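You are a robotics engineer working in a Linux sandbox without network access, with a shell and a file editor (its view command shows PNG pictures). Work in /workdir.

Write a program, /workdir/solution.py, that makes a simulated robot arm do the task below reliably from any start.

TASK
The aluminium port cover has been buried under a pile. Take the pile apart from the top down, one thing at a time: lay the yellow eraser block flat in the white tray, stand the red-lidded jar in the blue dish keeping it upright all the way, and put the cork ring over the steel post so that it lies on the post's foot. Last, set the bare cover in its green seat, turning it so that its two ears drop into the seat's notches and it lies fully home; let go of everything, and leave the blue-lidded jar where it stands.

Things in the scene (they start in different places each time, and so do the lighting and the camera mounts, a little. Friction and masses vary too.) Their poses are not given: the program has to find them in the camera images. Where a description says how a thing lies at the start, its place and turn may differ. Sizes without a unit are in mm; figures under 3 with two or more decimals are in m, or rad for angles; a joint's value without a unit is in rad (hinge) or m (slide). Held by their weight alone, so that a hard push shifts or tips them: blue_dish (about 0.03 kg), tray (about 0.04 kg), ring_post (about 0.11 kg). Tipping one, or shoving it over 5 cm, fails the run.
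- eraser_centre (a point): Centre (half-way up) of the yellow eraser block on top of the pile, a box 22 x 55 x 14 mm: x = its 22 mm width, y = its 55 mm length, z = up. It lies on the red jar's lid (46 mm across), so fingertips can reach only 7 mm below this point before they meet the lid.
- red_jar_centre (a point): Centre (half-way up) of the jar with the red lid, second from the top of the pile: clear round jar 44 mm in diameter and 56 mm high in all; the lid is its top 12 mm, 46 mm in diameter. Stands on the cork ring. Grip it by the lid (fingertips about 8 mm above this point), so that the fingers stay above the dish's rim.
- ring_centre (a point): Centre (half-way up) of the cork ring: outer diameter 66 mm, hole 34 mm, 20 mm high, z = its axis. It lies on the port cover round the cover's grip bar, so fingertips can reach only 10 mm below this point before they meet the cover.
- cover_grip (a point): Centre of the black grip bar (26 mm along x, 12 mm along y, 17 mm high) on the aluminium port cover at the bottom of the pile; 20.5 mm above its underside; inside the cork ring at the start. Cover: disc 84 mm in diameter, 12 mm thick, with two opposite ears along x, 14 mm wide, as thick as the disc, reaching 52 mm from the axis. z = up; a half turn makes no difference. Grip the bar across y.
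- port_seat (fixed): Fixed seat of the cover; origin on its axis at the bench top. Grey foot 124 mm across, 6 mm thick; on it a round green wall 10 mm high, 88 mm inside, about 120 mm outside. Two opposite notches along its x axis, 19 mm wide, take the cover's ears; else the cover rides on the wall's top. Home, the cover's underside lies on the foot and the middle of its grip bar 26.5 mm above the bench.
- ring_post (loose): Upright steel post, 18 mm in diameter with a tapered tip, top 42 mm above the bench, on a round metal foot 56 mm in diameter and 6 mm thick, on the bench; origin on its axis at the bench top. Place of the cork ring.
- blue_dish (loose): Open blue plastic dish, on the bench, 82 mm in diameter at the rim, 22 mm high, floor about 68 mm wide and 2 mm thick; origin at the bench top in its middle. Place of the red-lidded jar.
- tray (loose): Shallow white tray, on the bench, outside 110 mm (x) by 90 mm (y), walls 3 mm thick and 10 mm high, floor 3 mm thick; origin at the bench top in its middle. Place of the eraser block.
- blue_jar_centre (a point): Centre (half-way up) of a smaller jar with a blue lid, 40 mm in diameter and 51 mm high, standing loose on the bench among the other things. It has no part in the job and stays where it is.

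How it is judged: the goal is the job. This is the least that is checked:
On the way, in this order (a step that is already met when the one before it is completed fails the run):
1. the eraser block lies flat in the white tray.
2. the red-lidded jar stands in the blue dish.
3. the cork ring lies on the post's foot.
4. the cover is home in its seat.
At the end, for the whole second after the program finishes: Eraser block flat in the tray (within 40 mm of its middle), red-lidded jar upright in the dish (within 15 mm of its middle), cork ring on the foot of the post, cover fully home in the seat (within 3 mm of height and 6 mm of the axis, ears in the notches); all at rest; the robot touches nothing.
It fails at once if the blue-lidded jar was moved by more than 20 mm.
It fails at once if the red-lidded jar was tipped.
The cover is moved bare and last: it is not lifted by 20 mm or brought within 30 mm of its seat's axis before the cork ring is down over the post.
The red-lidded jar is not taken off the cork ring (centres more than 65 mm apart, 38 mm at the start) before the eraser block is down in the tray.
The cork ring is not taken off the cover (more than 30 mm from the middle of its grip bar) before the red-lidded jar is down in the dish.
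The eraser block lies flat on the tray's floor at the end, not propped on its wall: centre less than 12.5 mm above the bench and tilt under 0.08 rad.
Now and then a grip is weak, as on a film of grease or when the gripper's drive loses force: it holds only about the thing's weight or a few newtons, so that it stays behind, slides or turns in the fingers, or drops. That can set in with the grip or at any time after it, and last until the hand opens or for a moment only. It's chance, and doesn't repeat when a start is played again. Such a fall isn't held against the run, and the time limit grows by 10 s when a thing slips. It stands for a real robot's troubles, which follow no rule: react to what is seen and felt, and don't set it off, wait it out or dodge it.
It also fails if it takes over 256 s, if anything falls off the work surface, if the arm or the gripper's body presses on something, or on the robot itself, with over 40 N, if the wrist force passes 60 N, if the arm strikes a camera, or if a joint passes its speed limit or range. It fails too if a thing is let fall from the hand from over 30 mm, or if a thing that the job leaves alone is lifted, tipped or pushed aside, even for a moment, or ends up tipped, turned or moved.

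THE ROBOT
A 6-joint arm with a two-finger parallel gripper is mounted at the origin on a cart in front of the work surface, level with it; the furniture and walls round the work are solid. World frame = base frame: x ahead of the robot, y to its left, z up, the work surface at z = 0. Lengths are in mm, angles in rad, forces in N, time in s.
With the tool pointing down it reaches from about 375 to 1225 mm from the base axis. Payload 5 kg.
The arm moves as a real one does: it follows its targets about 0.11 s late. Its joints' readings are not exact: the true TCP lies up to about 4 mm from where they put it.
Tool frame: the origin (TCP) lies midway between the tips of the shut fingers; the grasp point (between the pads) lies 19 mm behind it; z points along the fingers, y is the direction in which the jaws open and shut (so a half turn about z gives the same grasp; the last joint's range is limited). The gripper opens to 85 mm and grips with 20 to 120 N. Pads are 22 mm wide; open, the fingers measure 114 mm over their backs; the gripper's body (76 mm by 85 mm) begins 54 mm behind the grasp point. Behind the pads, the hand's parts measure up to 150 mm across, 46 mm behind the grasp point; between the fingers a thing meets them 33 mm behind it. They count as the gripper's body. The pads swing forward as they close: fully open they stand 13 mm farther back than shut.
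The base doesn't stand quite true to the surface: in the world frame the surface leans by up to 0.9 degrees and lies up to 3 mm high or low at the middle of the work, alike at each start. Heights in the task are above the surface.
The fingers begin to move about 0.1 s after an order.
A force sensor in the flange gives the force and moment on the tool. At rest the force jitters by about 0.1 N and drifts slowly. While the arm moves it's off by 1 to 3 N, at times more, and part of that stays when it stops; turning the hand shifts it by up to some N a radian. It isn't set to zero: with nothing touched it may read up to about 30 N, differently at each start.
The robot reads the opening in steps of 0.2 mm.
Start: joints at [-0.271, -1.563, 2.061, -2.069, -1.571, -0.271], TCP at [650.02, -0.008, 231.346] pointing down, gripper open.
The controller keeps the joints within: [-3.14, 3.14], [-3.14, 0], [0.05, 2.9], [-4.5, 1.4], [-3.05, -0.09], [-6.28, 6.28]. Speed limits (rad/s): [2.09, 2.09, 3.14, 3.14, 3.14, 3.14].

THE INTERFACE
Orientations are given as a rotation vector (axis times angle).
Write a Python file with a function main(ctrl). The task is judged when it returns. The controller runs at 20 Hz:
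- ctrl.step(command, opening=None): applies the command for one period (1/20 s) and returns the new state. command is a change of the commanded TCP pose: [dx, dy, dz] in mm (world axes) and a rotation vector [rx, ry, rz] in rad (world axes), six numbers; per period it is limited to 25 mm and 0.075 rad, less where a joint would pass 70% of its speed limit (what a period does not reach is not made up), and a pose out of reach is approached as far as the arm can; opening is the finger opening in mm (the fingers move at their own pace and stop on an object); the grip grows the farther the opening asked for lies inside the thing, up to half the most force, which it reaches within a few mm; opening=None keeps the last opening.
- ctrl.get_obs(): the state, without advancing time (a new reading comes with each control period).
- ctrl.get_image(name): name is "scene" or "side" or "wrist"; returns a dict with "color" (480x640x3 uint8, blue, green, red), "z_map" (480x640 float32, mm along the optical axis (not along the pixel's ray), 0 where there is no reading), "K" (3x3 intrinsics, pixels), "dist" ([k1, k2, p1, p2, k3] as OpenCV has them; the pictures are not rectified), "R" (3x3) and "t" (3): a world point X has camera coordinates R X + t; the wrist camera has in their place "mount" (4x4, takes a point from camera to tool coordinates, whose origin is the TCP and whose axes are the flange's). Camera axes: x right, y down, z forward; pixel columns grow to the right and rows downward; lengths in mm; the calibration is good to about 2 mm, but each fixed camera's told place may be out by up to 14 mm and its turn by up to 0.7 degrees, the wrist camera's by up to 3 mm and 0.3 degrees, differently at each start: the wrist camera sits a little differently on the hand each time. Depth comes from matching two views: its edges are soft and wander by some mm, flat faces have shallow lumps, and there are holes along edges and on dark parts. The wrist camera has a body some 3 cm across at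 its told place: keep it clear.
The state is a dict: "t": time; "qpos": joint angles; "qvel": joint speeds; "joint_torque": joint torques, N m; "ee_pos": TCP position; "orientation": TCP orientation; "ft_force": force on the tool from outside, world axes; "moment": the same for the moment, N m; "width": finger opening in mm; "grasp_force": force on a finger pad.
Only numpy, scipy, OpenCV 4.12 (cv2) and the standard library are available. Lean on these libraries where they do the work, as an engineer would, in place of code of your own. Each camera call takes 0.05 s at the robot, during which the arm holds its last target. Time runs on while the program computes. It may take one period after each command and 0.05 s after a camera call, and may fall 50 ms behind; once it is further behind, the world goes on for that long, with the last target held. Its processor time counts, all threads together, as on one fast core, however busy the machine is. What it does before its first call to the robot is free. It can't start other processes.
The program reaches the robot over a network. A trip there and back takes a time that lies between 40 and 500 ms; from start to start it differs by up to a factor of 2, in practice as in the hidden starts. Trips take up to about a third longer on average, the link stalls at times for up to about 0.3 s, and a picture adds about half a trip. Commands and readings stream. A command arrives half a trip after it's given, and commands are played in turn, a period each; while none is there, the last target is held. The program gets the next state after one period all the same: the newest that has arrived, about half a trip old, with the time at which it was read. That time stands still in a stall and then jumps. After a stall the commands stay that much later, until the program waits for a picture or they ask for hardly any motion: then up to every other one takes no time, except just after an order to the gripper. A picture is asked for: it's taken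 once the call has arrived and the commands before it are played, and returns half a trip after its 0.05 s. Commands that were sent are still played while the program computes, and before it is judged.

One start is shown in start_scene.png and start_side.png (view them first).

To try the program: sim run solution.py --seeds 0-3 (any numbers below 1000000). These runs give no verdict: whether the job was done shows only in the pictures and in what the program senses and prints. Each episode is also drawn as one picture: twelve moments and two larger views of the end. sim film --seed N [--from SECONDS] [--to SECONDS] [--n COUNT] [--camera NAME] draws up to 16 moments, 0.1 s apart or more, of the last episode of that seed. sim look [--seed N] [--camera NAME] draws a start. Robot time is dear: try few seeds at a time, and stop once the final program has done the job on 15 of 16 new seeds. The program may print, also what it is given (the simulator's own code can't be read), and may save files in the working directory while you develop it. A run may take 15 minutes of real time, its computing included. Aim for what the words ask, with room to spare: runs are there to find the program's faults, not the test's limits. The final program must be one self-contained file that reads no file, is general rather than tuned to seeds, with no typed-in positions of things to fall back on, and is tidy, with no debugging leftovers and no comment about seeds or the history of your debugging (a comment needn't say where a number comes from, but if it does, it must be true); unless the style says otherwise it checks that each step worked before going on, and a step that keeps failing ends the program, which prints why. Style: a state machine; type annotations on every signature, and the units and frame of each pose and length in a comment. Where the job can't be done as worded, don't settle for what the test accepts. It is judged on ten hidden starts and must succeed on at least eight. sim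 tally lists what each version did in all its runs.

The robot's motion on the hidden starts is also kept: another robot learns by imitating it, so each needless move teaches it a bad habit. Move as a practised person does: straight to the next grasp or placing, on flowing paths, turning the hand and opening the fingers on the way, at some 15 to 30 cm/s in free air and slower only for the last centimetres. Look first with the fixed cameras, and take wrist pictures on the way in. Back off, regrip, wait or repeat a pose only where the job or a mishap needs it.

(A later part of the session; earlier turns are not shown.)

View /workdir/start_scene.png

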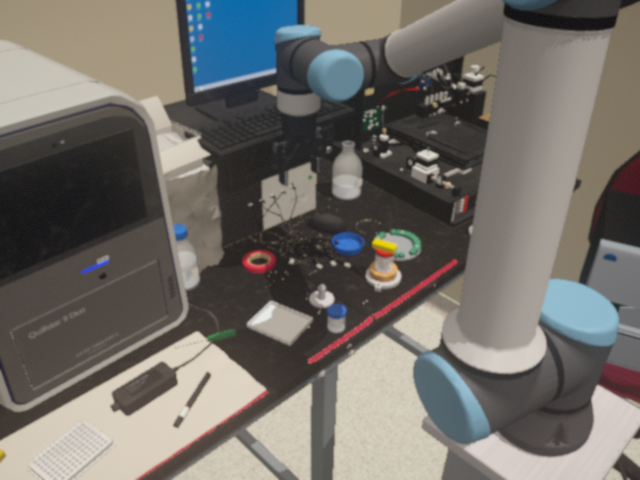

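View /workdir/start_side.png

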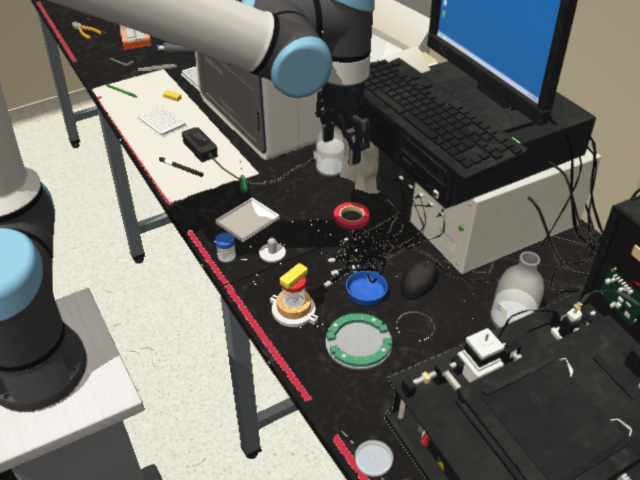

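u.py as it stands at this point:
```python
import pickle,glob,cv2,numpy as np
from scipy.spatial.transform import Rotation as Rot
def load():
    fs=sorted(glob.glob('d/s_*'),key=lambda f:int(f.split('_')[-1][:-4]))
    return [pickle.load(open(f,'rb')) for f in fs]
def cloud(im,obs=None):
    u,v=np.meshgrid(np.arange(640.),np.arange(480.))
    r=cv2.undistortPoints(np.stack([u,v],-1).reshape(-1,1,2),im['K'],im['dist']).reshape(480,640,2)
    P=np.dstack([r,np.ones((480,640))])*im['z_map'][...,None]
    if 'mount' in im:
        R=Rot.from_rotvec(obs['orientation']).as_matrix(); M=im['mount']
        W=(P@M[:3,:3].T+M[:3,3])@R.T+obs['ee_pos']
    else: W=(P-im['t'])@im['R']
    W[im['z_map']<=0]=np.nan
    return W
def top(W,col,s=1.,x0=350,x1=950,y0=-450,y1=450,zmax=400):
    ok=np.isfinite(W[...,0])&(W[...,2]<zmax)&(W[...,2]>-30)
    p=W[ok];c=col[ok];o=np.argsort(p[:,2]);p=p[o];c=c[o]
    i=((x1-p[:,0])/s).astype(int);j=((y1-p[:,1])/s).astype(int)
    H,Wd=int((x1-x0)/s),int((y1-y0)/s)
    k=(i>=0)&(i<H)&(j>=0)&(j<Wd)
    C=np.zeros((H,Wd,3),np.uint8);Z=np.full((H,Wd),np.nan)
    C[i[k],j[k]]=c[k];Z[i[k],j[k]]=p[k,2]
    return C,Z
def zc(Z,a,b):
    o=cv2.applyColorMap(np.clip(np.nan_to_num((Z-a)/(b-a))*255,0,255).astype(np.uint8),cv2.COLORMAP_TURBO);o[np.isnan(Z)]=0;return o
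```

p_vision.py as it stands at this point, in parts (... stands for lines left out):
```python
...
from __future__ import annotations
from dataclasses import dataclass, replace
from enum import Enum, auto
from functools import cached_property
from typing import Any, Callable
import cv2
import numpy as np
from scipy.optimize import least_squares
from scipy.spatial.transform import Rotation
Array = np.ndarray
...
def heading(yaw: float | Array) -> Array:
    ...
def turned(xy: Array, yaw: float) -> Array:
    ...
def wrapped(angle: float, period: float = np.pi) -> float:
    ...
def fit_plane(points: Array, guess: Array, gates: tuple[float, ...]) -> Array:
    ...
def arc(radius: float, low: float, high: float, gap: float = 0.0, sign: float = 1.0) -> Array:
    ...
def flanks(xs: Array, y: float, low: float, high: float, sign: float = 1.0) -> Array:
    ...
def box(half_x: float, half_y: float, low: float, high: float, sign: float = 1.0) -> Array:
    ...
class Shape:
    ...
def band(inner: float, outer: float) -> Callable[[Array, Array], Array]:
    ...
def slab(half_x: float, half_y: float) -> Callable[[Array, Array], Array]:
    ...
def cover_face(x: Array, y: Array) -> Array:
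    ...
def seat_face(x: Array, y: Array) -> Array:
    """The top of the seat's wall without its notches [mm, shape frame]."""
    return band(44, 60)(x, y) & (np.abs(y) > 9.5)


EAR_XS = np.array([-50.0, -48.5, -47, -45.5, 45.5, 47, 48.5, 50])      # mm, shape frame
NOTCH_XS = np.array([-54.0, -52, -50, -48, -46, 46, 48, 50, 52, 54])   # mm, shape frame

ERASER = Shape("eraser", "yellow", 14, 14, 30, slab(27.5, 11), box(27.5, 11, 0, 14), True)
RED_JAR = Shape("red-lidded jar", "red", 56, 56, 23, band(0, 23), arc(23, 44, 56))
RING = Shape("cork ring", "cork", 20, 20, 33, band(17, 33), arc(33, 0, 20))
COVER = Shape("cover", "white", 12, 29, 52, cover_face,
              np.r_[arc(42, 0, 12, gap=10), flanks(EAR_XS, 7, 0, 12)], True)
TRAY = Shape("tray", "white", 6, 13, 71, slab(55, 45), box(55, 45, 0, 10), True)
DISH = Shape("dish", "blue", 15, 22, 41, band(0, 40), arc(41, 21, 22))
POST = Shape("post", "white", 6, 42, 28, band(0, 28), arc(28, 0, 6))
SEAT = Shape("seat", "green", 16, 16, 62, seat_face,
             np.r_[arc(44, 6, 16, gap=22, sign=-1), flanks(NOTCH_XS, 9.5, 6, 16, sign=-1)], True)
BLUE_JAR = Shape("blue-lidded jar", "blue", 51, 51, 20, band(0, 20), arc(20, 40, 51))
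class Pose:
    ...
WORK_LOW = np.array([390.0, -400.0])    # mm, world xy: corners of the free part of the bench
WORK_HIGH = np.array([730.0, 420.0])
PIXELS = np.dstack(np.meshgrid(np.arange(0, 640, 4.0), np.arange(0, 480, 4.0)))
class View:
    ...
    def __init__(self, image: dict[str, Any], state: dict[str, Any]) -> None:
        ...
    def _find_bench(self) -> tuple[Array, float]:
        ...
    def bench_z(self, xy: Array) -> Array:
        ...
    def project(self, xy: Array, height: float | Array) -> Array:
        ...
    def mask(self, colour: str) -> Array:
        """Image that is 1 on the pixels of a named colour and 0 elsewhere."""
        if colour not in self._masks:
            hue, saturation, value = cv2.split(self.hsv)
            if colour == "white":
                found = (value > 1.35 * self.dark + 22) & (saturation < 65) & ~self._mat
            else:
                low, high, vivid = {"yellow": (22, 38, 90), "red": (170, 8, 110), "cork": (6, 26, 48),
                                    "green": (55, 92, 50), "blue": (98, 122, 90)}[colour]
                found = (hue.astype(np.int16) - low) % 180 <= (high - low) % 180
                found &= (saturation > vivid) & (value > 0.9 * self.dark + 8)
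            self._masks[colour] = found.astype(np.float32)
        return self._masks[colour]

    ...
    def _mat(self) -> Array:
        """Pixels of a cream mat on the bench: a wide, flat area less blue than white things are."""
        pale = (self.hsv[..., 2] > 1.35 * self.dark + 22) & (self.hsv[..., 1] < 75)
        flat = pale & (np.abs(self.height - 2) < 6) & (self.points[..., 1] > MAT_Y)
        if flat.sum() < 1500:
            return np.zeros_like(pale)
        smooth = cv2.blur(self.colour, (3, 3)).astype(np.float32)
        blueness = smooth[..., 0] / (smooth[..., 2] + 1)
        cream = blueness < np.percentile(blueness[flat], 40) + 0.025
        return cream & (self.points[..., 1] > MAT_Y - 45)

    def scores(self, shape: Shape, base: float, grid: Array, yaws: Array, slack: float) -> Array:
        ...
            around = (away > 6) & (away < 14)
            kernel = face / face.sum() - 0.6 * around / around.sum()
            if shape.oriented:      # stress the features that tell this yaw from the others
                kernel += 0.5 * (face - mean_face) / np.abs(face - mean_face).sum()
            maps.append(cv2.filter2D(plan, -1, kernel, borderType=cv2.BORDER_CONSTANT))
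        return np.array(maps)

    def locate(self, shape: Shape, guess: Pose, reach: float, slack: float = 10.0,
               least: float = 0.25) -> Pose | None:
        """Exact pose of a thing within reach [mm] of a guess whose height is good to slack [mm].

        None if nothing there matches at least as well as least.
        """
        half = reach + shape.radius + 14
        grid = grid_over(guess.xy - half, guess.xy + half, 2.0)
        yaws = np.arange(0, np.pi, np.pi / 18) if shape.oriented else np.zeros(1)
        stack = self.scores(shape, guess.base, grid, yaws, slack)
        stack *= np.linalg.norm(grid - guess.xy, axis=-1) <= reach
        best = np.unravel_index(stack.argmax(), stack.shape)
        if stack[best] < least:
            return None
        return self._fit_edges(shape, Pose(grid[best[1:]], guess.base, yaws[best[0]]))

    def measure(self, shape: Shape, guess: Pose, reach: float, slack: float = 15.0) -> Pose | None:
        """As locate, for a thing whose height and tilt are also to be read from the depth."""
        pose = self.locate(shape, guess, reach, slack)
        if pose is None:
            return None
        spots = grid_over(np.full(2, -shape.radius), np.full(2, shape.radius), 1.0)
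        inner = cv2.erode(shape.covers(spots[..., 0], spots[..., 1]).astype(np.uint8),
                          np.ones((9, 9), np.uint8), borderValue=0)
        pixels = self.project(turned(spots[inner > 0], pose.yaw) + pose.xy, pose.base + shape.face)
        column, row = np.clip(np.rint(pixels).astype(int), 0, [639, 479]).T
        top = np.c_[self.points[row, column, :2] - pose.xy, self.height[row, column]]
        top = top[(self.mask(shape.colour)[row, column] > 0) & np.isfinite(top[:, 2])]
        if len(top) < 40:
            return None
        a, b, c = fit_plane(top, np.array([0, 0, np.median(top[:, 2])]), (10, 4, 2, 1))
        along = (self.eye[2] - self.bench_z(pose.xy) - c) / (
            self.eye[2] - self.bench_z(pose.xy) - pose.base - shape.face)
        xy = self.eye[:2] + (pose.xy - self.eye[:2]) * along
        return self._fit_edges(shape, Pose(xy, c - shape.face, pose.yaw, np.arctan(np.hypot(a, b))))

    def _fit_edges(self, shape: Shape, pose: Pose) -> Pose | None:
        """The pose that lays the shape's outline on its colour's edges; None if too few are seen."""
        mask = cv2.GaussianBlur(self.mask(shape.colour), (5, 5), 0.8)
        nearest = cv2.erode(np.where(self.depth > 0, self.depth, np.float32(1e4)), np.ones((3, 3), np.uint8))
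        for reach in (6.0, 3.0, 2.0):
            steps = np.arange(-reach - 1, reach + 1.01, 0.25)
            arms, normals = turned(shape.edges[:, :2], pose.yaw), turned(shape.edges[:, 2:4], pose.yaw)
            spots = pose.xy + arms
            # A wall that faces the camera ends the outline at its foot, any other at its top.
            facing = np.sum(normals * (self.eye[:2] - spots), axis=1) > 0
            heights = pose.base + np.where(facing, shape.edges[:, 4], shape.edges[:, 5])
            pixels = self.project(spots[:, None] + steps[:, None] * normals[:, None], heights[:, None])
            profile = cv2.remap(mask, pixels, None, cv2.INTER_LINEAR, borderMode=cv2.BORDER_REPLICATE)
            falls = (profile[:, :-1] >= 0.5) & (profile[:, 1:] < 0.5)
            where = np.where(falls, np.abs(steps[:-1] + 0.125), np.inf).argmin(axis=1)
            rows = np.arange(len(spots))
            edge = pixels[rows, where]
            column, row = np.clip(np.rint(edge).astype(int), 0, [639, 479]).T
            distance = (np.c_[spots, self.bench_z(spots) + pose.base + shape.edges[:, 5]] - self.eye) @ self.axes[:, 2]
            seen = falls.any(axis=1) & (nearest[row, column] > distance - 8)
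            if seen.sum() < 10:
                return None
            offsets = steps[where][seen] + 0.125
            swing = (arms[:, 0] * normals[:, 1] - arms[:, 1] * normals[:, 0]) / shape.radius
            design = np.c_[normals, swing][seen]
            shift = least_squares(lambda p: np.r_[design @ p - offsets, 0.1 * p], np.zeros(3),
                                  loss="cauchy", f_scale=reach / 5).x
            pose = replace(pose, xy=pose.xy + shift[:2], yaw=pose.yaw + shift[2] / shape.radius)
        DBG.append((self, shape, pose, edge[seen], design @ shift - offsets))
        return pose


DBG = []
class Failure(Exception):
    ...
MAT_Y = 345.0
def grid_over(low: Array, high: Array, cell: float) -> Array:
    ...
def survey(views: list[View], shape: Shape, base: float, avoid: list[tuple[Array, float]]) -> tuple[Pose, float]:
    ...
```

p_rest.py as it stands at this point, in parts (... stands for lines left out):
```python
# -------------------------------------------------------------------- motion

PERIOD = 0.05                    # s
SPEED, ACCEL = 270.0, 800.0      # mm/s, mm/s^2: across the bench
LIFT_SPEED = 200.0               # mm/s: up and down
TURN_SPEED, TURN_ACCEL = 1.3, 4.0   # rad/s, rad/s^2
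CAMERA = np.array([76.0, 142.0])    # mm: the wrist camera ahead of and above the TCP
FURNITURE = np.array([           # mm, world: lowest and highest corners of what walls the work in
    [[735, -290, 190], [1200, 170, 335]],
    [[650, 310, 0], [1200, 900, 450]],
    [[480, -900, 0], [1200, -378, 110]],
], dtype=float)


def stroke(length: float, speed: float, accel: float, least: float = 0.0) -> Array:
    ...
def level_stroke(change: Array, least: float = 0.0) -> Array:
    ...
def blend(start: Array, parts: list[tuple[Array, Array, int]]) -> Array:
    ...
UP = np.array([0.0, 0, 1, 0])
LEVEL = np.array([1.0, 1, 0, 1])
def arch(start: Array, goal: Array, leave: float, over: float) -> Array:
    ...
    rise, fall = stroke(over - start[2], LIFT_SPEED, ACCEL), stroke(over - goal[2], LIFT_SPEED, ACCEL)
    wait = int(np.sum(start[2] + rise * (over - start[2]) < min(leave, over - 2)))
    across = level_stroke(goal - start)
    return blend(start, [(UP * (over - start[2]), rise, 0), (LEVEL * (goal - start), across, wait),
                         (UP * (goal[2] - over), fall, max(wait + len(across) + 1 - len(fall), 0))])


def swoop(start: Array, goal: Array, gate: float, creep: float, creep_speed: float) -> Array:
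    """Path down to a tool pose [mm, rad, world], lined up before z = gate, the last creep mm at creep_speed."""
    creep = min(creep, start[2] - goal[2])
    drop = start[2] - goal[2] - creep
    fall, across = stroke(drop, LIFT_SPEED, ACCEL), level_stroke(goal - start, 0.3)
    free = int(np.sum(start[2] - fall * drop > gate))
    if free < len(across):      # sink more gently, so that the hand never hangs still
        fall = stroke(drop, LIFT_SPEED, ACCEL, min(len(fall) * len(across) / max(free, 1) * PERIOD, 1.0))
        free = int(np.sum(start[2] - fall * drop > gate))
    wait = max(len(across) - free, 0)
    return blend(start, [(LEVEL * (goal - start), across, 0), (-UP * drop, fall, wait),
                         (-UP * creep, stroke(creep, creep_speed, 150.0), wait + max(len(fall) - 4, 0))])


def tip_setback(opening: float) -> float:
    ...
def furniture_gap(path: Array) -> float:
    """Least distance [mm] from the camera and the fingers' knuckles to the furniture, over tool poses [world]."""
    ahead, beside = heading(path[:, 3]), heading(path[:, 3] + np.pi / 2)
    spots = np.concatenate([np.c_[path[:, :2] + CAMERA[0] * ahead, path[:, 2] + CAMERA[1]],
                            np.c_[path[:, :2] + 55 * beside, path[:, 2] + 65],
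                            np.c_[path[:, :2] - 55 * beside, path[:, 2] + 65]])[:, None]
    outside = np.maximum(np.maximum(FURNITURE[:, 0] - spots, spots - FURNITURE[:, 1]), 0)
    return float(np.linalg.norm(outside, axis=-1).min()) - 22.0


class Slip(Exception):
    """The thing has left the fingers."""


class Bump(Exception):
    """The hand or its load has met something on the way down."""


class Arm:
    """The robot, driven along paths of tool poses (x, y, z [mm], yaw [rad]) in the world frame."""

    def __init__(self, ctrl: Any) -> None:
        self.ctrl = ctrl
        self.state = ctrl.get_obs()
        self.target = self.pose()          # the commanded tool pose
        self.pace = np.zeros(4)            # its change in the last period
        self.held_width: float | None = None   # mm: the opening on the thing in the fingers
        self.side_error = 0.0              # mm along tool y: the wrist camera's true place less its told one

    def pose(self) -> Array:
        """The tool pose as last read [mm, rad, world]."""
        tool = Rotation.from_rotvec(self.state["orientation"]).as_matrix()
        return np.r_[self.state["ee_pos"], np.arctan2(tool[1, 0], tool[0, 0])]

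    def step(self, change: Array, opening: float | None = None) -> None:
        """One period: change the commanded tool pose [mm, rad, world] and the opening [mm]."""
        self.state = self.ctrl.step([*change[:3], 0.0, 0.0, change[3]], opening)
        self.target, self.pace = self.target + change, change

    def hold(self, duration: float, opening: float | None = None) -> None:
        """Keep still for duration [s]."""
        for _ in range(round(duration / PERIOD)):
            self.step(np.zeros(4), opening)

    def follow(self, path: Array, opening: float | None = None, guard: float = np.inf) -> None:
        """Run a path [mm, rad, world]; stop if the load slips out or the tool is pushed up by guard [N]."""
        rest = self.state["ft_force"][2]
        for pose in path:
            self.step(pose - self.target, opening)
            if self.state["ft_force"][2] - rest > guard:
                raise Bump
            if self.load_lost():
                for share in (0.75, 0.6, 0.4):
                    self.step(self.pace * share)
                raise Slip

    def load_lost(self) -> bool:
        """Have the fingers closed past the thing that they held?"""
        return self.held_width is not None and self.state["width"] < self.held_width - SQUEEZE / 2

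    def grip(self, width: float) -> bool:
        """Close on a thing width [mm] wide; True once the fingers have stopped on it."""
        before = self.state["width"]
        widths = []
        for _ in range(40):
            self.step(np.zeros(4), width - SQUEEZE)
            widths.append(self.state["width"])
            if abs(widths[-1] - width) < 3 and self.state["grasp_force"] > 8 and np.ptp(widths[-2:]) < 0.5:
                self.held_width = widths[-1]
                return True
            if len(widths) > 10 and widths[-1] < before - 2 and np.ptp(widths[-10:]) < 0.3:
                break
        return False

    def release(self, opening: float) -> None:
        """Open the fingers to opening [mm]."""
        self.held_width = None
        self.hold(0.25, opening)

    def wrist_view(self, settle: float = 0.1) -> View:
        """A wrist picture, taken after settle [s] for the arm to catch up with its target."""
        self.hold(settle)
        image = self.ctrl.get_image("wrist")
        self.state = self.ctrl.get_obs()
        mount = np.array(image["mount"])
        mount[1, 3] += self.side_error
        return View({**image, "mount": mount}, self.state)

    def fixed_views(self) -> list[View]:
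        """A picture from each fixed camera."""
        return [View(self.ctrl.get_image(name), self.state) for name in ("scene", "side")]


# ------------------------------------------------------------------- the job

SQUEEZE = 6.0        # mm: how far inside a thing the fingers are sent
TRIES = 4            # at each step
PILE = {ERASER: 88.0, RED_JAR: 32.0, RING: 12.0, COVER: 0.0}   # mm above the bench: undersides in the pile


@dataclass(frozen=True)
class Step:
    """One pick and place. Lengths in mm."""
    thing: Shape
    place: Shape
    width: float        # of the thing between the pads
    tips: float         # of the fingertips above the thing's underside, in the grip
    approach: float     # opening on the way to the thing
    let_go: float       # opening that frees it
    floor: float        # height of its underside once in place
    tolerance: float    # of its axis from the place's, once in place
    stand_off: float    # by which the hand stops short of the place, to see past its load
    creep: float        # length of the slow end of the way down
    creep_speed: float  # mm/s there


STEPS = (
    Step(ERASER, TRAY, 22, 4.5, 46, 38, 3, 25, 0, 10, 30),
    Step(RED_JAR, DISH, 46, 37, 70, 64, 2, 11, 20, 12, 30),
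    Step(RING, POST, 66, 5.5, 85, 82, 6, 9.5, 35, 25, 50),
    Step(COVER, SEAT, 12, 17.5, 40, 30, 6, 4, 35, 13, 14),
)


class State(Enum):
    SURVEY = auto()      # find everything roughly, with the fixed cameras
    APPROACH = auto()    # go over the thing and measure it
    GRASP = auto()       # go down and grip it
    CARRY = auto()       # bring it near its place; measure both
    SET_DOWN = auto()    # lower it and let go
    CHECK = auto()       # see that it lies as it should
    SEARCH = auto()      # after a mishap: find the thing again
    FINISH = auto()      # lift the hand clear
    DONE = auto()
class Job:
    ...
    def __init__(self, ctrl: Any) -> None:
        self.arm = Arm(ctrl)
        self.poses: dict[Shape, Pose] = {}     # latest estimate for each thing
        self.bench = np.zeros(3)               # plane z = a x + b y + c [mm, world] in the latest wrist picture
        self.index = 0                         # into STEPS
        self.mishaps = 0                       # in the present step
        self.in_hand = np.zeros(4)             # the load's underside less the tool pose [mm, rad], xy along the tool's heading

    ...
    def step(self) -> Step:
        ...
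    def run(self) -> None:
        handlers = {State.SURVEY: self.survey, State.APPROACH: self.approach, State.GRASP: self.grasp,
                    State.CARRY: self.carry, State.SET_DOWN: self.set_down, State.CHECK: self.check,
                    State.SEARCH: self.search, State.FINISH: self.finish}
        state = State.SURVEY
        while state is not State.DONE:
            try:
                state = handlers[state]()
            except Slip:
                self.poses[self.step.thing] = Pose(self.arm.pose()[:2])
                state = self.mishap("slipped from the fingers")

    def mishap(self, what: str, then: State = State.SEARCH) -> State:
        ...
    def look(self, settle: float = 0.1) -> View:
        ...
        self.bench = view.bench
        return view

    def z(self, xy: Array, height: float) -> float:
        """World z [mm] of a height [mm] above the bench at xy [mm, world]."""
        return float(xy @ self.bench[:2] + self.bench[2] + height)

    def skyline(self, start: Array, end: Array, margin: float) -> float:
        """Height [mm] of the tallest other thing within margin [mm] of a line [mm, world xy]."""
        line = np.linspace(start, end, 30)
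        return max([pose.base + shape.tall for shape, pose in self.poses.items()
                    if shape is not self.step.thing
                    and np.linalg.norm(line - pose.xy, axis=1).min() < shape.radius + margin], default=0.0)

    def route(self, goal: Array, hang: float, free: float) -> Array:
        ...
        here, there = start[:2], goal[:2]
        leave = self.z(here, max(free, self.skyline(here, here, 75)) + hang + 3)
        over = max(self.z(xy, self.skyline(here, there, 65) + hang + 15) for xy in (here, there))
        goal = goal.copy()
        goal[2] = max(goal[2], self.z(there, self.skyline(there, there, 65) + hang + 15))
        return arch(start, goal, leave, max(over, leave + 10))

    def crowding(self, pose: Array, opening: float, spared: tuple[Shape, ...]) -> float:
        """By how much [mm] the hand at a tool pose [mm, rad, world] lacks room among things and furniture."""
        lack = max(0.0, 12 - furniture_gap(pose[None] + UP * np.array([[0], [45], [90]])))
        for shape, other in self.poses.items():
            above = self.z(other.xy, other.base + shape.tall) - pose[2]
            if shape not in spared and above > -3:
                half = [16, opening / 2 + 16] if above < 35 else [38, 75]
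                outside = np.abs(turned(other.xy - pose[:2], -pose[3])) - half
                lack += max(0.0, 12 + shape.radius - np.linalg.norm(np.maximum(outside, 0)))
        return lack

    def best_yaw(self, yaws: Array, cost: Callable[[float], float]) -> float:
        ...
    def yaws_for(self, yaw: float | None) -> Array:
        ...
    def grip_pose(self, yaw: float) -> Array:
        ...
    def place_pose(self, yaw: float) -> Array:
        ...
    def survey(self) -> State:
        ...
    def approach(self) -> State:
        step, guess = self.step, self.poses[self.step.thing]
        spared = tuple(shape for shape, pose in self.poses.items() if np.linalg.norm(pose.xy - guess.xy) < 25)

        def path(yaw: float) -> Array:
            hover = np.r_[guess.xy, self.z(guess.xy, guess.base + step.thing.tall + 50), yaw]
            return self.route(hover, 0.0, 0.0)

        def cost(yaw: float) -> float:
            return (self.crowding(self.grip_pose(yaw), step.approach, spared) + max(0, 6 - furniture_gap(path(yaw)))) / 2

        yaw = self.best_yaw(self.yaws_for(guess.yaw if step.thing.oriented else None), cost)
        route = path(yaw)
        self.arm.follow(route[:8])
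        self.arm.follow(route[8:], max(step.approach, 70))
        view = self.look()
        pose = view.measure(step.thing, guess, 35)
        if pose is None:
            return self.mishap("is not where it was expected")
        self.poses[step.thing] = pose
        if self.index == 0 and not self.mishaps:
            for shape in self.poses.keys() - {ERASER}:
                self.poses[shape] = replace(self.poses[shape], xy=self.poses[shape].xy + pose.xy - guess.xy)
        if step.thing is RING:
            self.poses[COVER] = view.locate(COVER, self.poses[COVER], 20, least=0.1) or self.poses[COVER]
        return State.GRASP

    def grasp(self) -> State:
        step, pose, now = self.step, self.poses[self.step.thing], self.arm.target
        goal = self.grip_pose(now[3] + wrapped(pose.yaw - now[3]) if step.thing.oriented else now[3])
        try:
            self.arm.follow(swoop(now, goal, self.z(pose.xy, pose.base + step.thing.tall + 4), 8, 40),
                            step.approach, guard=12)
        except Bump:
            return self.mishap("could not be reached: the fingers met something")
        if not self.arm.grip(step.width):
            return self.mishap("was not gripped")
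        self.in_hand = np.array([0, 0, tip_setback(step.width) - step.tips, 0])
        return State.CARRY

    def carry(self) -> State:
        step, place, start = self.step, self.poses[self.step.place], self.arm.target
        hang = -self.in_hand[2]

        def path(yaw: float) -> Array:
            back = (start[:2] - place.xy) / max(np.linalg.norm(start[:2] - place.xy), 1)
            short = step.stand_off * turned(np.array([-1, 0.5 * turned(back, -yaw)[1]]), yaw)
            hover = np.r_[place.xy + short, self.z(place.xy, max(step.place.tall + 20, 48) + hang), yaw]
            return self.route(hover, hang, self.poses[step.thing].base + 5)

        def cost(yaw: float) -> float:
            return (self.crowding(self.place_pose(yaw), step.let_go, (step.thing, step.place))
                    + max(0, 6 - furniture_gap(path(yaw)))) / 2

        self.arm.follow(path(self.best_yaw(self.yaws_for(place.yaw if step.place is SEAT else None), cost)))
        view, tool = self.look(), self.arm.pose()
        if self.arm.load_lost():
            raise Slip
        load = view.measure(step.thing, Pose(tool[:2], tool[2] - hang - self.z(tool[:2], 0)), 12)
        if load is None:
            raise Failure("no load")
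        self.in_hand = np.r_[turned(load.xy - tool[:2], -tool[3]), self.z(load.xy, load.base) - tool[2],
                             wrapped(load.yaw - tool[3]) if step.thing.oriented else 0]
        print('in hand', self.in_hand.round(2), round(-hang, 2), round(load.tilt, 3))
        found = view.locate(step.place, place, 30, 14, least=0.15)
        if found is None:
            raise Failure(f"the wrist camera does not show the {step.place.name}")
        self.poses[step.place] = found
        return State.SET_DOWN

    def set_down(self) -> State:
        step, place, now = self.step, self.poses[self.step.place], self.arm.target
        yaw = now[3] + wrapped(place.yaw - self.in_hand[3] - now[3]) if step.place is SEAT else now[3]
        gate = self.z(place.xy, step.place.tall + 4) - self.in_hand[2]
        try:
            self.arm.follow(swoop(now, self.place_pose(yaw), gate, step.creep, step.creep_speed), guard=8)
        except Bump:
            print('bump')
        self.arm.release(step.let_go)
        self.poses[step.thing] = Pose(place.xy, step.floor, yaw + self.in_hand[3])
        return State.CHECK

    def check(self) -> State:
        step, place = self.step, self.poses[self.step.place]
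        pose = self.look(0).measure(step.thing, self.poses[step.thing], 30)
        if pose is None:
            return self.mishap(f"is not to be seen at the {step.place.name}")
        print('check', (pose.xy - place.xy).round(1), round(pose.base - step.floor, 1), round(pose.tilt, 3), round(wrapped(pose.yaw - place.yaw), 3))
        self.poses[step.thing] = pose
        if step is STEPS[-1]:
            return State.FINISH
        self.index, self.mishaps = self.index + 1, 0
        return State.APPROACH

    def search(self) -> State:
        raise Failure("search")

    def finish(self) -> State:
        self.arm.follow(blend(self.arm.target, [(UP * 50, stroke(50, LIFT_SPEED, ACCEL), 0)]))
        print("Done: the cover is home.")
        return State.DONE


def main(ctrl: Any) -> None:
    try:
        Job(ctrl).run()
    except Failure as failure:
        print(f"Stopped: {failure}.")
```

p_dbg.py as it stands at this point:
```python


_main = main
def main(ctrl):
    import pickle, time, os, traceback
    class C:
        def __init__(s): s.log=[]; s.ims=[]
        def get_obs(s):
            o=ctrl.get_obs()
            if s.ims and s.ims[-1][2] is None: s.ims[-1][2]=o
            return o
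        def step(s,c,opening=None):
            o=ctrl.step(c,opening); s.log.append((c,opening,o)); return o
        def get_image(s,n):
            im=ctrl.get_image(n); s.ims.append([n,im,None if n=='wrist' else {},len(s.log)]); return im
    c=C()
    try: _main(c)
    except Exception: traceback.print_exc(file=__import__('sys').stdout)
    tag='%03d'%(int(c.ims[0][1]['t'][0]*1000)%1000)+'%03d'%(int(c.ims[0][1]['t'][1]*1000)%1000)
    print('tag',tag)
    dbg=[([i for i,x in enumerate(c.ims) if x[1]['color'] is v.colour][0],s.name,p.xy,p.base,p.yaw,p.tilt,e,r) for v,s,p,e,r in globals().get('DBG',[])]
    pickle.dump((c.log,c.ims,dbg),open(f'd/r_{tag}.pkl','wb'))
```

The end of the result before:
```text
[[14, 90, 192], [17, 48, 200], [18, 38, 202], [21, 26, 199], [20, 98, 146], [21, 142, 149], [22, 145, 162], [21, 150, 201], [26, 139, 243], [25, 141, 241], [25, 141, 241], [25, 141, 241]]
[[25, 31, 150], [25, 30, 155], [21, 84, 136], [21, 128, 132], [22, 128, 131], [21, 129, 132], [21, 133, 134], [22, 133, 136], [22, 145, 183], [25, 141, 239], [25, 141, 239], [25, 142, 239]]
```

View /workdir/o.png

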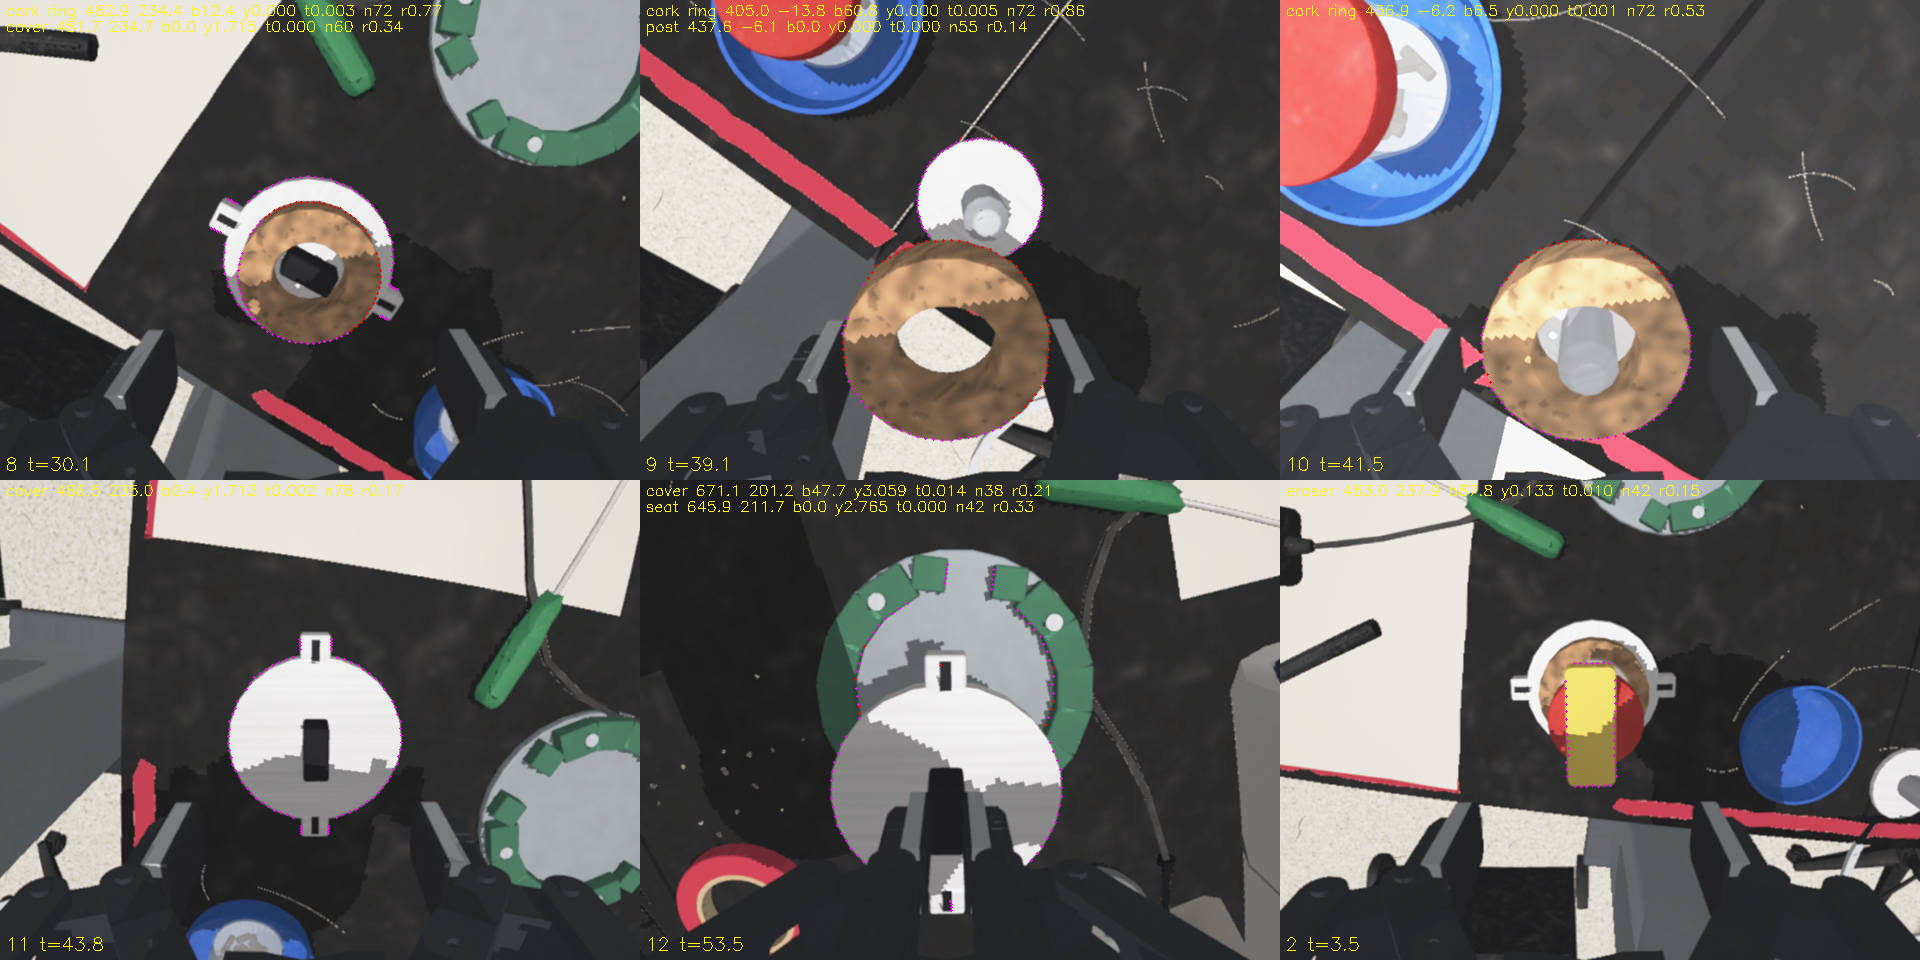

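```bash
cd /workdir; python3 - <<'E'
from u import *
D=load()
e=[]
for d in D[:12]:
    W=cloud(d['wrist'],d['obs']).reshape(-1,3);W=W[(W[:,2]>280)&(W[:,0]>700)&(abs(W[:,1])<30)]
    e.append((np.percentile(W[:,0],1).round(),np.median(W[:,2]).round()))
print(e)
# breadboard / instrument faces from side and scene cameras
for n in ['scene','side']:
  for nm,f in [('bread',lambda p:(p[:,2]>35)&(p[:,2]<110)&(p[:,1]<-330)&(p[:,0]>500)&(p[:,0]<690)),('instr',lambda p:(p[:,2]>60)&(p[:,2]<300)&(p[:,1]>290)&(p[:,1]<400)&(p[:,0]>560)&(p[:,0]<700))]:
    r=[]
    for d in D:
        p=cloud(d[n]).reshape(-1,3);p=p[f(p)]
        if len(p)>50: r.append(np.percentile(p,[3,50,97],axis=0))
    print(n,nm,np.median(r,0).round().tolist())
s=open('p_vision.py').read()
s=s.replace('np.r_[arc(42, 0, 12, gap=10), flanks(EAR_XS, 7, 0, 12)], True)','np.r_[arc(42, 0, 12, gap=10), flanks(EAR_XS, 7, 0, 12), box(13, 6, 29, 12, sign=-1)], True)')
s=s.replace('"yellow": (22, 38, 90)','"yellow": (20, 38, 90)')
s=s.replace("pose.base + shape.edges[:, 5]] - self.eye","pose.base + shape.edges[:, 4:].max(axis=1)] - self.eye")
s=s.replace("return cream & (self.points[..., 1] > MAT_Y - 45)","return cream & (self.points[..., 1] > MAT_Y - 45) & ~(self.height > 9)")
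a=s.index('    def locate(');b=s.index('        spots = grid_over(np.full')
s=s[:a]+'''    def match(self, shape: Shape, guess: Pose, reach: float, slack: float,
              swing: float = np.pi / 2) -> tuple[Pose, float]:
        """Best template pose and its match, within reach [mm], slack [mm of height] and swing [rad] of a guess."""
        half = reach + shape.radius + 14
        grid = grid_over(guess.xy - half, guess.xy + half, 2.0)
        count = int(swing / 0.17) if shape.oriented else 0
        yaws = guess.yaw + 0.17 * np.arange(-count, count + 1)
        stack = self.scores(shape, guess.base, grid, yaws, slack)
        stack *= np.linalg.norm(grid - guess.xy, axis=-1) <= reach
        best = np.unravel_index(stack.argmax(), stack.shape)
        return Pose(grid[best[1:]], guess.base, yaws[best[0]]), float(stack[best])

    def locate(self, shape: Shape, guess: Pose, reach: float, slack: float = 14.0,
               swing: float = np.pi / 2) -> Pose | None:
        """Exact place and yaw of a thing near a guess (see match); None if it is not there."""
        pose, match = self.match(shape, guess, reach, slack, swing)
        return self._fit_edges(shape, pose) if match > 0.15 else None

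    def measure(self, shape: Shape, guess: Pose, reach: float, swing: float = np.pi / 2) -> Pose | None:
        """As locate, for a thing whose height and tilt are also to be read from the depth."""
        pose = self.locate(shape, guess, reach, swing=swing)
        if pose is None:
            return None
'''+s[b:]
open('p_vision.py','w').write(s)

s=open('p_rest.py').read()
a=s.index('def arch(');b=s.index('def swoop(')
s=s[:a]+'''def arch(start: Array, goal: Array, lowest: Callable[[Array], Array]) -> Array:
    """Path up, across and down between tool poses [mm, rad, world], with the corners rounded.

    lowest gives the least TCP z [mm] at each xy [mm, world]; the goal is raised if it lies too near that.
    """
    across = level_stroke(goal - start)
    floor = lowest(start[:2] + across[:, None] * (goal - start)[:2])
    end = max(goal[2], floor[-1] + 10)
    over = max(floor.max() + 10, start[2], end)
    rise, fall = stroke(over - start[2], LIFT_SPEED, ACCEL), stroke(over - end, LIFT_SPEED, ACCEL)
    periods = np.arange(len(across))
    set_off = max(0, np.max(np.searchsorted(start[2] + rise * (over - start[2]), floor) - periods))
    clear = np.sum(over - fall * (over - end) >= floor[:, None], axis=1)
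    sink = max(0, set_off + np.max(periods + 2 - clear))
    return blend(start, [(UP * (over - start[2]), rise, 0), (LEVEL * (goal - start), across, set_off),
                         (UP * (end - over), fall, sink)])


'''+s[b:]
a=s.index('    def follow(');b=s.index('    def release(')
s=s[:a]+'''    def follow(self, path: Array, opening: float | None = None, guard: float = np.inf) -> None:
        """Run a path [mm, rad, world]; stop if the load slips out or the tool is pushed up by guard [N]."""
        rest = self.state["ft_force"][2]
        for pose in path:
            self.step(pose - self.target, opening)
            if self.state["ft_force"][2] - rest > guard:
                raise Bump
            self.mind_load()

    def lift(self, distance: float) -> None:
        """Go straight up by distance [mm]."""
        self.follow(blend(self.target, [(UP * distance, stroke(distance, LIFT_SPEED, ACCEL), 0)]))

    def mind_load(self) -> None:
        """Brake and raise Slip if the fingers have closed past the thing that they held."""
        if self.held_width is None or self.state["grasp_force"] > 1.0 or self.state["width"] > self.held_width - 0.5:
            return
        self.held_width = None
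        where = self.pose()
        for share in (0.8, 0.7, 0.5, 0.3):
            self.step(self.pace * share)
        raise Slip(where)

    def grip(self, width: float) -> bool:
        """Close on a thing width [mm] wide; True once the fingers bear on it."""
        opening, still, last = width - SQUEEZE, 0, self.state
        for _ in range(60):
            self.step(np.zeros(4), opening)
            now = self.state
            if now["t"] > last["t"]:
                still = still + 1 if abs(now["width"] - last["width"]) < 0.3 else 0
            last = now
            if still and now["grasp_force"] > 5:
                break
            if still > 4 and now["width"] < width + 2:
                break
        held = abs(last["width"] - width) < 2.5 and (last["grasp_force"] > 1.0 or last["width"] > width - 0.5)
        self.held_width = width if held else None
        return held

'''+s[b:]
s=s.replace("SQUEEZE = 6.0        # mm: how far inside a thing the fingers are sent\n","")
s=s.replace("FURNITURE = np","SQUEEZE = 1.3                    # mm inside a thing: a grip of about 20 N, which slides before a jam gets hard\nFURNITURE = np")
s=s.replace('"""The thing has left the fingers."""','"""The thing has left the fingers; the argument is the tool pose [mm, rad, world] at that moment."""')
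a=s.index('    def skyline(');b=s.index('    def crowding(')
s=s[:a]+'''    def route(self, goal: Array, hang: float | None = None) -> Array:
        """Path to a tool pose [mm, rad, world], clear of all things; a load hangs hang [mm] below the TCP."""
        tops = [(pose.xy, shape.radius + 60, pose.base + (shape.tall if hang is None or shape is not self.step.thing else 2))
                for shape, pose in self.poses.items()]

        def lowest(xy: Array) -> Array:
            skyline = np.max([np.where(np.linalg.norm(xy - centre, axis=1) < radius, top, 0)
                              for centre, radius, top in tops], axis=0)
            return xy @ self.bench[:2] + self.bench[2] + skyline + (hang or 0.0) + 5

        return arch(self.arm.target, goal, lowest)

'''+s[b:]
s=s.replace("return self.route(hover, 0.0, 0.0)","return self.route(hover)")
s=s.replace("""            except Slip:
                self.poses[self.step.thing] = Pose(self.arm.pose()[:2])
""","""            except Slip as slip:
                self.poses[self.step.thing] = replace(self.poses[self.step.thing], xy=slip.args[0][:2])
""")
s=s.replace("view.locate(COVER, self.poses[COVER], 20, least=0.1)","view.locate(COVER, self.poses[COVER], 20)")
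s=s.replace("""        except Bump:
            return self.mishap("could""","""        except Bump:
            self.arm.lift(25)
            return self.mishap("could""")
a=s.index('    def carry(');b=s.index('def main(')
s=s[:a]+'''    def carry(self) -> State:
        step, place, start = self.step, self.poses[self.step.place], self.arm.target
        hang = -self.in_hand[2]

        def path(yaw: float) -> Array:
            back = (start[:2] - place.xy) / max(np.linalg.norm(start[:2] - place.xy), 1)
            xy = place.xy + step.stand_off * turned(np.array([-1, 0.5 * turned(back, -yaw)[1]]), yaw)
            xy[0] = min(xy[0], max(place.xy[0], WRIST_X))
            return self.route(np.r_[xy, self.z(xy, max(step.place.tall + 20, 48) + hang), yaw], hang)

        def cost(yaw: float) -> float:
            return (self.crowding(self.place_pose(yaw), step.let_go, (step.thing, step.place))
                    + max(0, 6 - furniture_gap(path(yaw)))) / 2

        self.arm.follow(path(self.best_yaw(self.yaws_for(place.yaw if step.place is SEAT else None), cost)))
        return State.AIM

    def aim(self) -> State:
        step = self.step
        view, tool = self.look(0.15), self.arm.pose()
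        self.arm.mind_load()
        held = Pose(tool[:2], tool[2] + self.in_hand[2] - self.z(tool[:2], 0), tool[3])
        load = view.measure(step.thing, held, 15, swing=0)
        if load is None:
            self.poses[step.thing] = held
            return self.mishap("is not to be seen in the fingers")
        sag = step.thing.radius * np.sin(load.tilt) if load.tilt > 0.03 else 0.0
        self.in_hand = np.r_[turned(load.xy - tool[:2], -tool[3]), self.z(load.xy, load.base - sag) - tool[2]]
        print('in hand', self.in_hand.round(2), round(load.base - held.base, 2), round(load.tilt, 3), round(wrapped(load.yaw - tool[3]), 3), self.arm.state['width'], round(self.arm.state['grasp_force'], 1))
        if step.thing is ERASER:     # the fingers centre their load: what is seen off centre is the camera's error
            self.arm.side_error -= self.in_hand[1]
        place = view.locate(step.place, self.poses[step.place], 30)
        if place is None:
            return self.mishap(f"cannot be set down: the {step.place.name} is not in view", State.CARRY)
        print('   place moved', (place.xy - self.poses[step.place].xy).round(1), round(wrapped(place.yaw - self.poses[step.place].yaw), 2))
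        self.poses[step.place] = place
        return State.SET_DOWN

    def set_down(self) -> State:
        step, place, now = self.step, self.poses[self.step.place], self.arm.target
        goal = self.place_pose(now[3] + wrapped(place.yaw - now[3]) if step.place is SEAT else now[3])
        gate = self.z(place.xy, step.place.tall + 4) - self.in_hand[2]
        self.poses[step.thing] = Pose(place.xy, step.floor, goal[3])
        try:
            self.arm.follow(swoop(now, goal, gate, step.creep, step.creep_speed), guard=8)
        except Bump:
            if self.arm.pose()[2] > goal[2] + 4:
                self.arm.lift(20)
                return self.mishap(f"met the {step.place.name} too high up", State.CARRY)
        self.arm.release(step.let_go)
        return State.CHECK

    def check(self) -> State:
        step = self.step
        pose = self.look(0).measure(step.thing, self.poses[step.thing], 30, swing=0.2)
        if pose is None:
            return self.mishap(f"is not to be seen at the {step.place.name}")
        self.poses[step.thing] = pose
        return self.advance() if self.in_place() else self.mishap("does not lie as it should")

    def search(self) -> State:
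        thing, last = self.step.thing, self.poses[self.step.thing]
        self.arm.release(max(self.step.approach, 70))
        hover = np.r_[last.xy, self.z(last.xy, max(last.base + thing.tall + 50, 110)), self.arm.target[3]]
        self.arm.follow(self.route(hover))
        view = self.look()
        bases = np.arange(0, PILE[thing] + 25, 8.0)
        pose, match = max((view.match(thing, replace(last, base=base), 110, 6) for base in bases),
                          key=lambda found: found[1])
        print('search', pose, match)
        exact = view.measure(thing, pose, 10) if match > 0.3 else None
        if exact is None:
            others = [(other.xy, min(shape.radius, 45)) for shape, other in self.poses.items() if shape.colour == thing.colour and shape is not thing]
            self.poses[thing], match = survey(self.arm.fixed_views(), thing, 0.0, others)
            if match < 0.3:
                raise Failure(f"the {thing.name} cannot be found again, or has fallen over")
            return State.APPROACH
        self.poses[thing] = exact
        return self.advance() if self.in_place() else State.APPROACH

    def finish(self) -> State:
        self.arm.lift(50)
        print("Done: everything is in its place.")
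        return State.DONE

    def in_place(self) -> bool:
        """Does the present thing lie level on the floor of its place?"""
        step, pose = self.step, self.poses[self.step.thing]
        print('check', (pose.xy - self.poses[step.place].xy).round(1), round(pose.base - step.floor, 1), round(pose.tilt, 3), round(wrapped(pose.yaw - self.poses[step.place].yaw), 3))
        return (np.linalg.norm(pose.xy - self.poses[step.place].xy) < step.tolerance
                and abs(pose.base - step.floor) < 2.8 and pose.tilt < 0.06)

    def advance(self) -> State:
        """On to the next step."""
        if self.step is STEPS[-1]:
            return State.FINISH
        self.index, self.mishaps = self.index + 1, 0
        return State.APPROACH


'''+s[b:]
s=s.replace("np.array([0, 0, tip_setback(step.width) - step.tips, 0])","np.array([0, 0, tip_setback(step.width) - step.tips])")
s=s.replace("self.in_hand = np.zeros(4)  ","self.in_hand = np.zeros(3)  ")
s=s.replace("    CARRY = auto()       # bring it near its place; measure both\n","    CARRY = auto()       # bring it near its place\n    AIM = auto()         # measure the place and how the thing sits in the fingers\n")
s=s.replace("State.CARRY: self.carry,","State.CARRY: self.carry, State.AIM: self.aim,")
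s=s.replace("FURNITURE = np","WRIST_X = 668.0                  # mm, world: the TCP x up to which the arm's wrist is well clear of the furniture\nFURNITURE = np")
open('p_rest.py','w').write(s)
s=open('p_dbg.py').read()
s=s.replace("    try: _main(c)\n    except Exception:","    try: _main(c)\n    except BaseException:")
open('p_dbg.py','w').write(s)
E
cat p_vision.py p_rest.py p_dbg.py > dev.py; sim run dev.py --seeds 12-15
```

```text
[(np.float64(731.0), np.float64(318.0)), (np.float64(733.0), np.float64(317.0)), (np.float64(732.0), np.float64(317.0)), (np.float64(730.0), np.float64(318.0)), (np.float64(733.0), np.float64(317.0)), (np.float64(734.0), np.float64(316.0)), (np.float64(733.0), np.float64(317.0)), (np.float64(733.0), np.float64(317.0)), (np.float64(732.0), np.float64(317.0)), (np.float64(732.0), np.float64(317.0)), (np.float64(731.0), np.float64(317.0)), (np.float64(730.0), np.float64(317.0))]
scene bread [[503.0, -660.0, 39.0], [552.0, -430.0, 92.0], [679.0, -395.0, 108.0]]
scene instr [[644.0, 325.0, 68.0], [649.0, 367.0, 184.0], [669.0, 398.0, 293.0]]
side bread [[502.0, -605.0, 49.0], [532.0, -487.0, 94.0], [612.0, -386.0, 108.0]]
side instr [[643.0, 318.0, 64.0], [655.0, 333.0, 130.0], [696.0, 395.0, 208.0]]
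seed 12: ran (62.93 s, 2.57 s of it while the program computed)
  peaks (forces smoothed over 0.04 s; joint_speed as a share of its limit): {'wrist_N': 10.43, 'joint_speed': 0.42}
  printed:
    /workdir/dev.py:236: RuntimeWarning: invalid value encountered in divide
      kernel += 0.5 * (face - mean_face) / np.abs(face - mean_face).sum()
    6.5 s: the eraser is not to be seen in the fingers
    search Pose(xy=array([563.9720382, -67.0943969]), base=np.float64(8.0), yaw=np.float64(0.08989486725301683), tilt=0.0) 1.157809853553772
    check [  4.8 -35.8] 6.0 0.3 0.329
    12.6 s: the eraser is not to be seen in the fingers
    search Pose(xy=array([567.98084509, -57.09364594]), base=np.float64(8.0), yaw=np.float64(0.536366483923919), tilt=0.0) 1.15809965133667
    check [  8.5 -24.2] 4.7 0.16 0.775
    18.9 s: the eraser is not to be seen in the fingers
    search Pose(xy=array([557.9815849 , -41.10134166]), base=np.float64(0.0), yaw=np.float64(0.8578635273332251), tilt=0.0) 1.1993221044540405
    check [ 1.1 -6.5] 0.6 0.009 1.081
    in hand [  1.54  -0.28 -34.62] -0.29 0.005 0.0 45.066 20.3
       place moved [-2.5  1.7] 0.0
    check [-0.3 -0.4] 0.4 0.002 0.518
    in hand [ 2.21 -0.34  0.58] -0.66 0.007 0.0 65.046 19.7
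       place moved [2.  1.3] 0.0
    check [-0.4  0.1] 0.6 0.002 0.256
    44.8 s: the cover is not to be seen in the fingers
    search Pose(xy=array([404.51713245, 281.70816596]), base=np.float64(16.0), yaw=np.float64(-0.26179169146236514), tilt=0.0) 1.1090869903564453
    check [-39.7  -8.8] 10.5 0.001 0.025
    50.5 s: the cover slipped from the fingers
    search Pose(xy=array([406.76740823, 283.40619675]), base=np.float64(16.0), yaw=np.float64(-0.23062211031202862), tilt=0.0) 1.1036235094070435
    check [-38.8  -5.8] 10.6 0.001 0.017
    55.9 s: the cover is not to be seen in the fingers
    search Pose(xy=array([406.85429191, 292.34110983]), base=np.float64(16.0), yaw=np.float64(-0.2617998872123923), tilt=0.0) 1.1016429662704468
    check [-36.4   1.7] 10.5 0.001 0.015
    Stopped: the cover is not to be seen in the fingers, and this step has now failed 4 times.
    tag 439060
seed 13: ran (38.65 s, 1.01 s of it while the program computed)
  peaks (forces smoothed over 0.04 s; joint_speed as a share of its limit): {'wrist_N': 5.08, 'joint_speed': 0.29}
  printed:
    /workdir/dev.py:236: RuntimeWarning: invalid value encountered in divide
      kernel += 0.5 * (face - mean_face) / np.abs(face - mean_face).sum()
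    7.7 s: the eraser is not to be seen in the fingers
    search Pose(xy=array([482.42904913, 140.81391675]), base=np.float64(0.0), yaw=np.float64(-1.0010794592404493), tilt=0.0) 1.205549955368042
    check [16.3  8.3] 0.5 0.011 -1.043
    in hand [  0.17  -2.04 -35.14] -0.87 0.002 0.0 45.066 20.1
       place moved [-9.9  7.2] 0.0
    check [-0.4  0.4] 0.0 0.003 -1.341
    22.0 s: the cork ring was not gripped
    search Pose(xy=array([ 465.20277932, -169.43281482]), base=np.float64(8.0), yaw=np.float64(-1.3089969389957474), tilt=0.0) 0.9842767119407654
    check [  22.1 -520.3] 6.4 0.003 -1.309
    26.9 s: the cork ring was not gripped
    search Pose(xy=array([ 463.25672835, -170.69580262]), base=np.float64(8.0), yaw=np.float64(-1.3089969389957474), tilt=0.0) 0.9708950519561768
    check [  20.9 -520.9] 6.4 0.0 -1.309
    31.8 s: the cork ring was not gripped
    search Pose(xy=array([ 462.95029008, -170.64427228]), base=np.float64(8.0), yaw=np.float64(-1.3089969389957474), tilt=0.0) 0.9571678638458252
    check [  19.3 -522.3] 6.4 0.003 -1.309
    Stopped: the cork ring was not gripped, and this step has now failed 4 times.
    tag 044891
seed 14: ran (23.82 s, 1.68 s of it while the program computed)
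  peaks (forces smoothed over 0.04 s; joint_speed as a share of its limit): {'wrist_N': 2.1, 'joint_speed': 0.52}
  printed:
    /workdir/dev.py:236: RuntimeWarning: invalid value encountered in divide
      kernel += 0.5 * (face - mean_face) / np.abs(face - mean_face).sum()
    6.5 s: the eraser is not to be seen in the fingers
    search Pose(xy=array([493.85581841,  65.52410558]), base=np.float64(8.0), yaw=np.float64(-1.4448247628636772), tilt=0.0) 0.7855953574180603
    check [-23.8  -8.2] 8.5 0.022 1.343
    11.6 s: the eraser was not gripped
    search Pose(xy=array([493.32474564,  66.1463249 ]), base=np.float64(8.0), yaw=np.float64(-1.1274216052060633), tilt=0.0) 0.7579467296600342
    check [-25.1  -8.1] 8.5 0.014 -1.351
    16.8 s: the eraser was not gripped
    search Pose(xy=array([495.28512532,  65.60128767]), base=np.float64(8.0), yaw=np.float64(-1.296519507803906), tilt=0.0) 0.7566896080970764
    check [-26.8  -9.3] 8.5 0.028 -1.339
    Stopped: the eraser was not gripped, and this step has now failed 4 times.
    tag 983688
seed 15: ran (24.57 s, 1.69 s of it while the program computed)
  peaks (forces smoothed over 0.04 s; joint_speed as a share of its limit): {'wrist_N': 3.85, 'joint_speed': 0.53}
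  printed:
    /workdir/dev.py:236: RuntimeWarning: invalid value encountered in divide
      kernel += 0.5 * (face - mean_face) / np.abs(face - mean_face).sum()
    7.2 s: the eraser is not to be seen in the fingers
    search Pose(xy=array([428.26856596, 297.39753434]), base=np.float64(8.0), yaw=np.float64(1.2054285325095817), tilt=0.0) 1.1324903964996338
    check [-37.2  10.6] 4.7 0.399 0.704
    13.2 s: the eraser is not to be seen in the fingers
    search Pose(xy=array([432.27452216, 293.39528602]), base=np.float64(8.0), yaw=np.float64(1.2297899270943715), tilt=0.0) 0.781072735786438
    check [-36.   12.3] 7.8 0.126 0.782
    18.1 s: the eraser was not gripped
    search Pose(xy=array([434.99739096, 293.2911884 ]), base=np.float64(8.0), yaw=np.float64(1.2213810457877905), tilt=0.0) 0.770239531993866
    check [-26.7  10.6] 8.2 0.05 0.758
    Stopped: the eraser was not gripped, and this step has now failed 4 times.
    tag 875971
seed 12 drawn, picture: /workdir/pics/film_45_12.png
seed 13 drawn, picture: /workdir/pics/film_45_13.png
seed 14 drawn, picture: /workdir/pics/film_45_14.png
seed 15 drawn, picture: /workdir/pics/film_45_15.png
4 run
```

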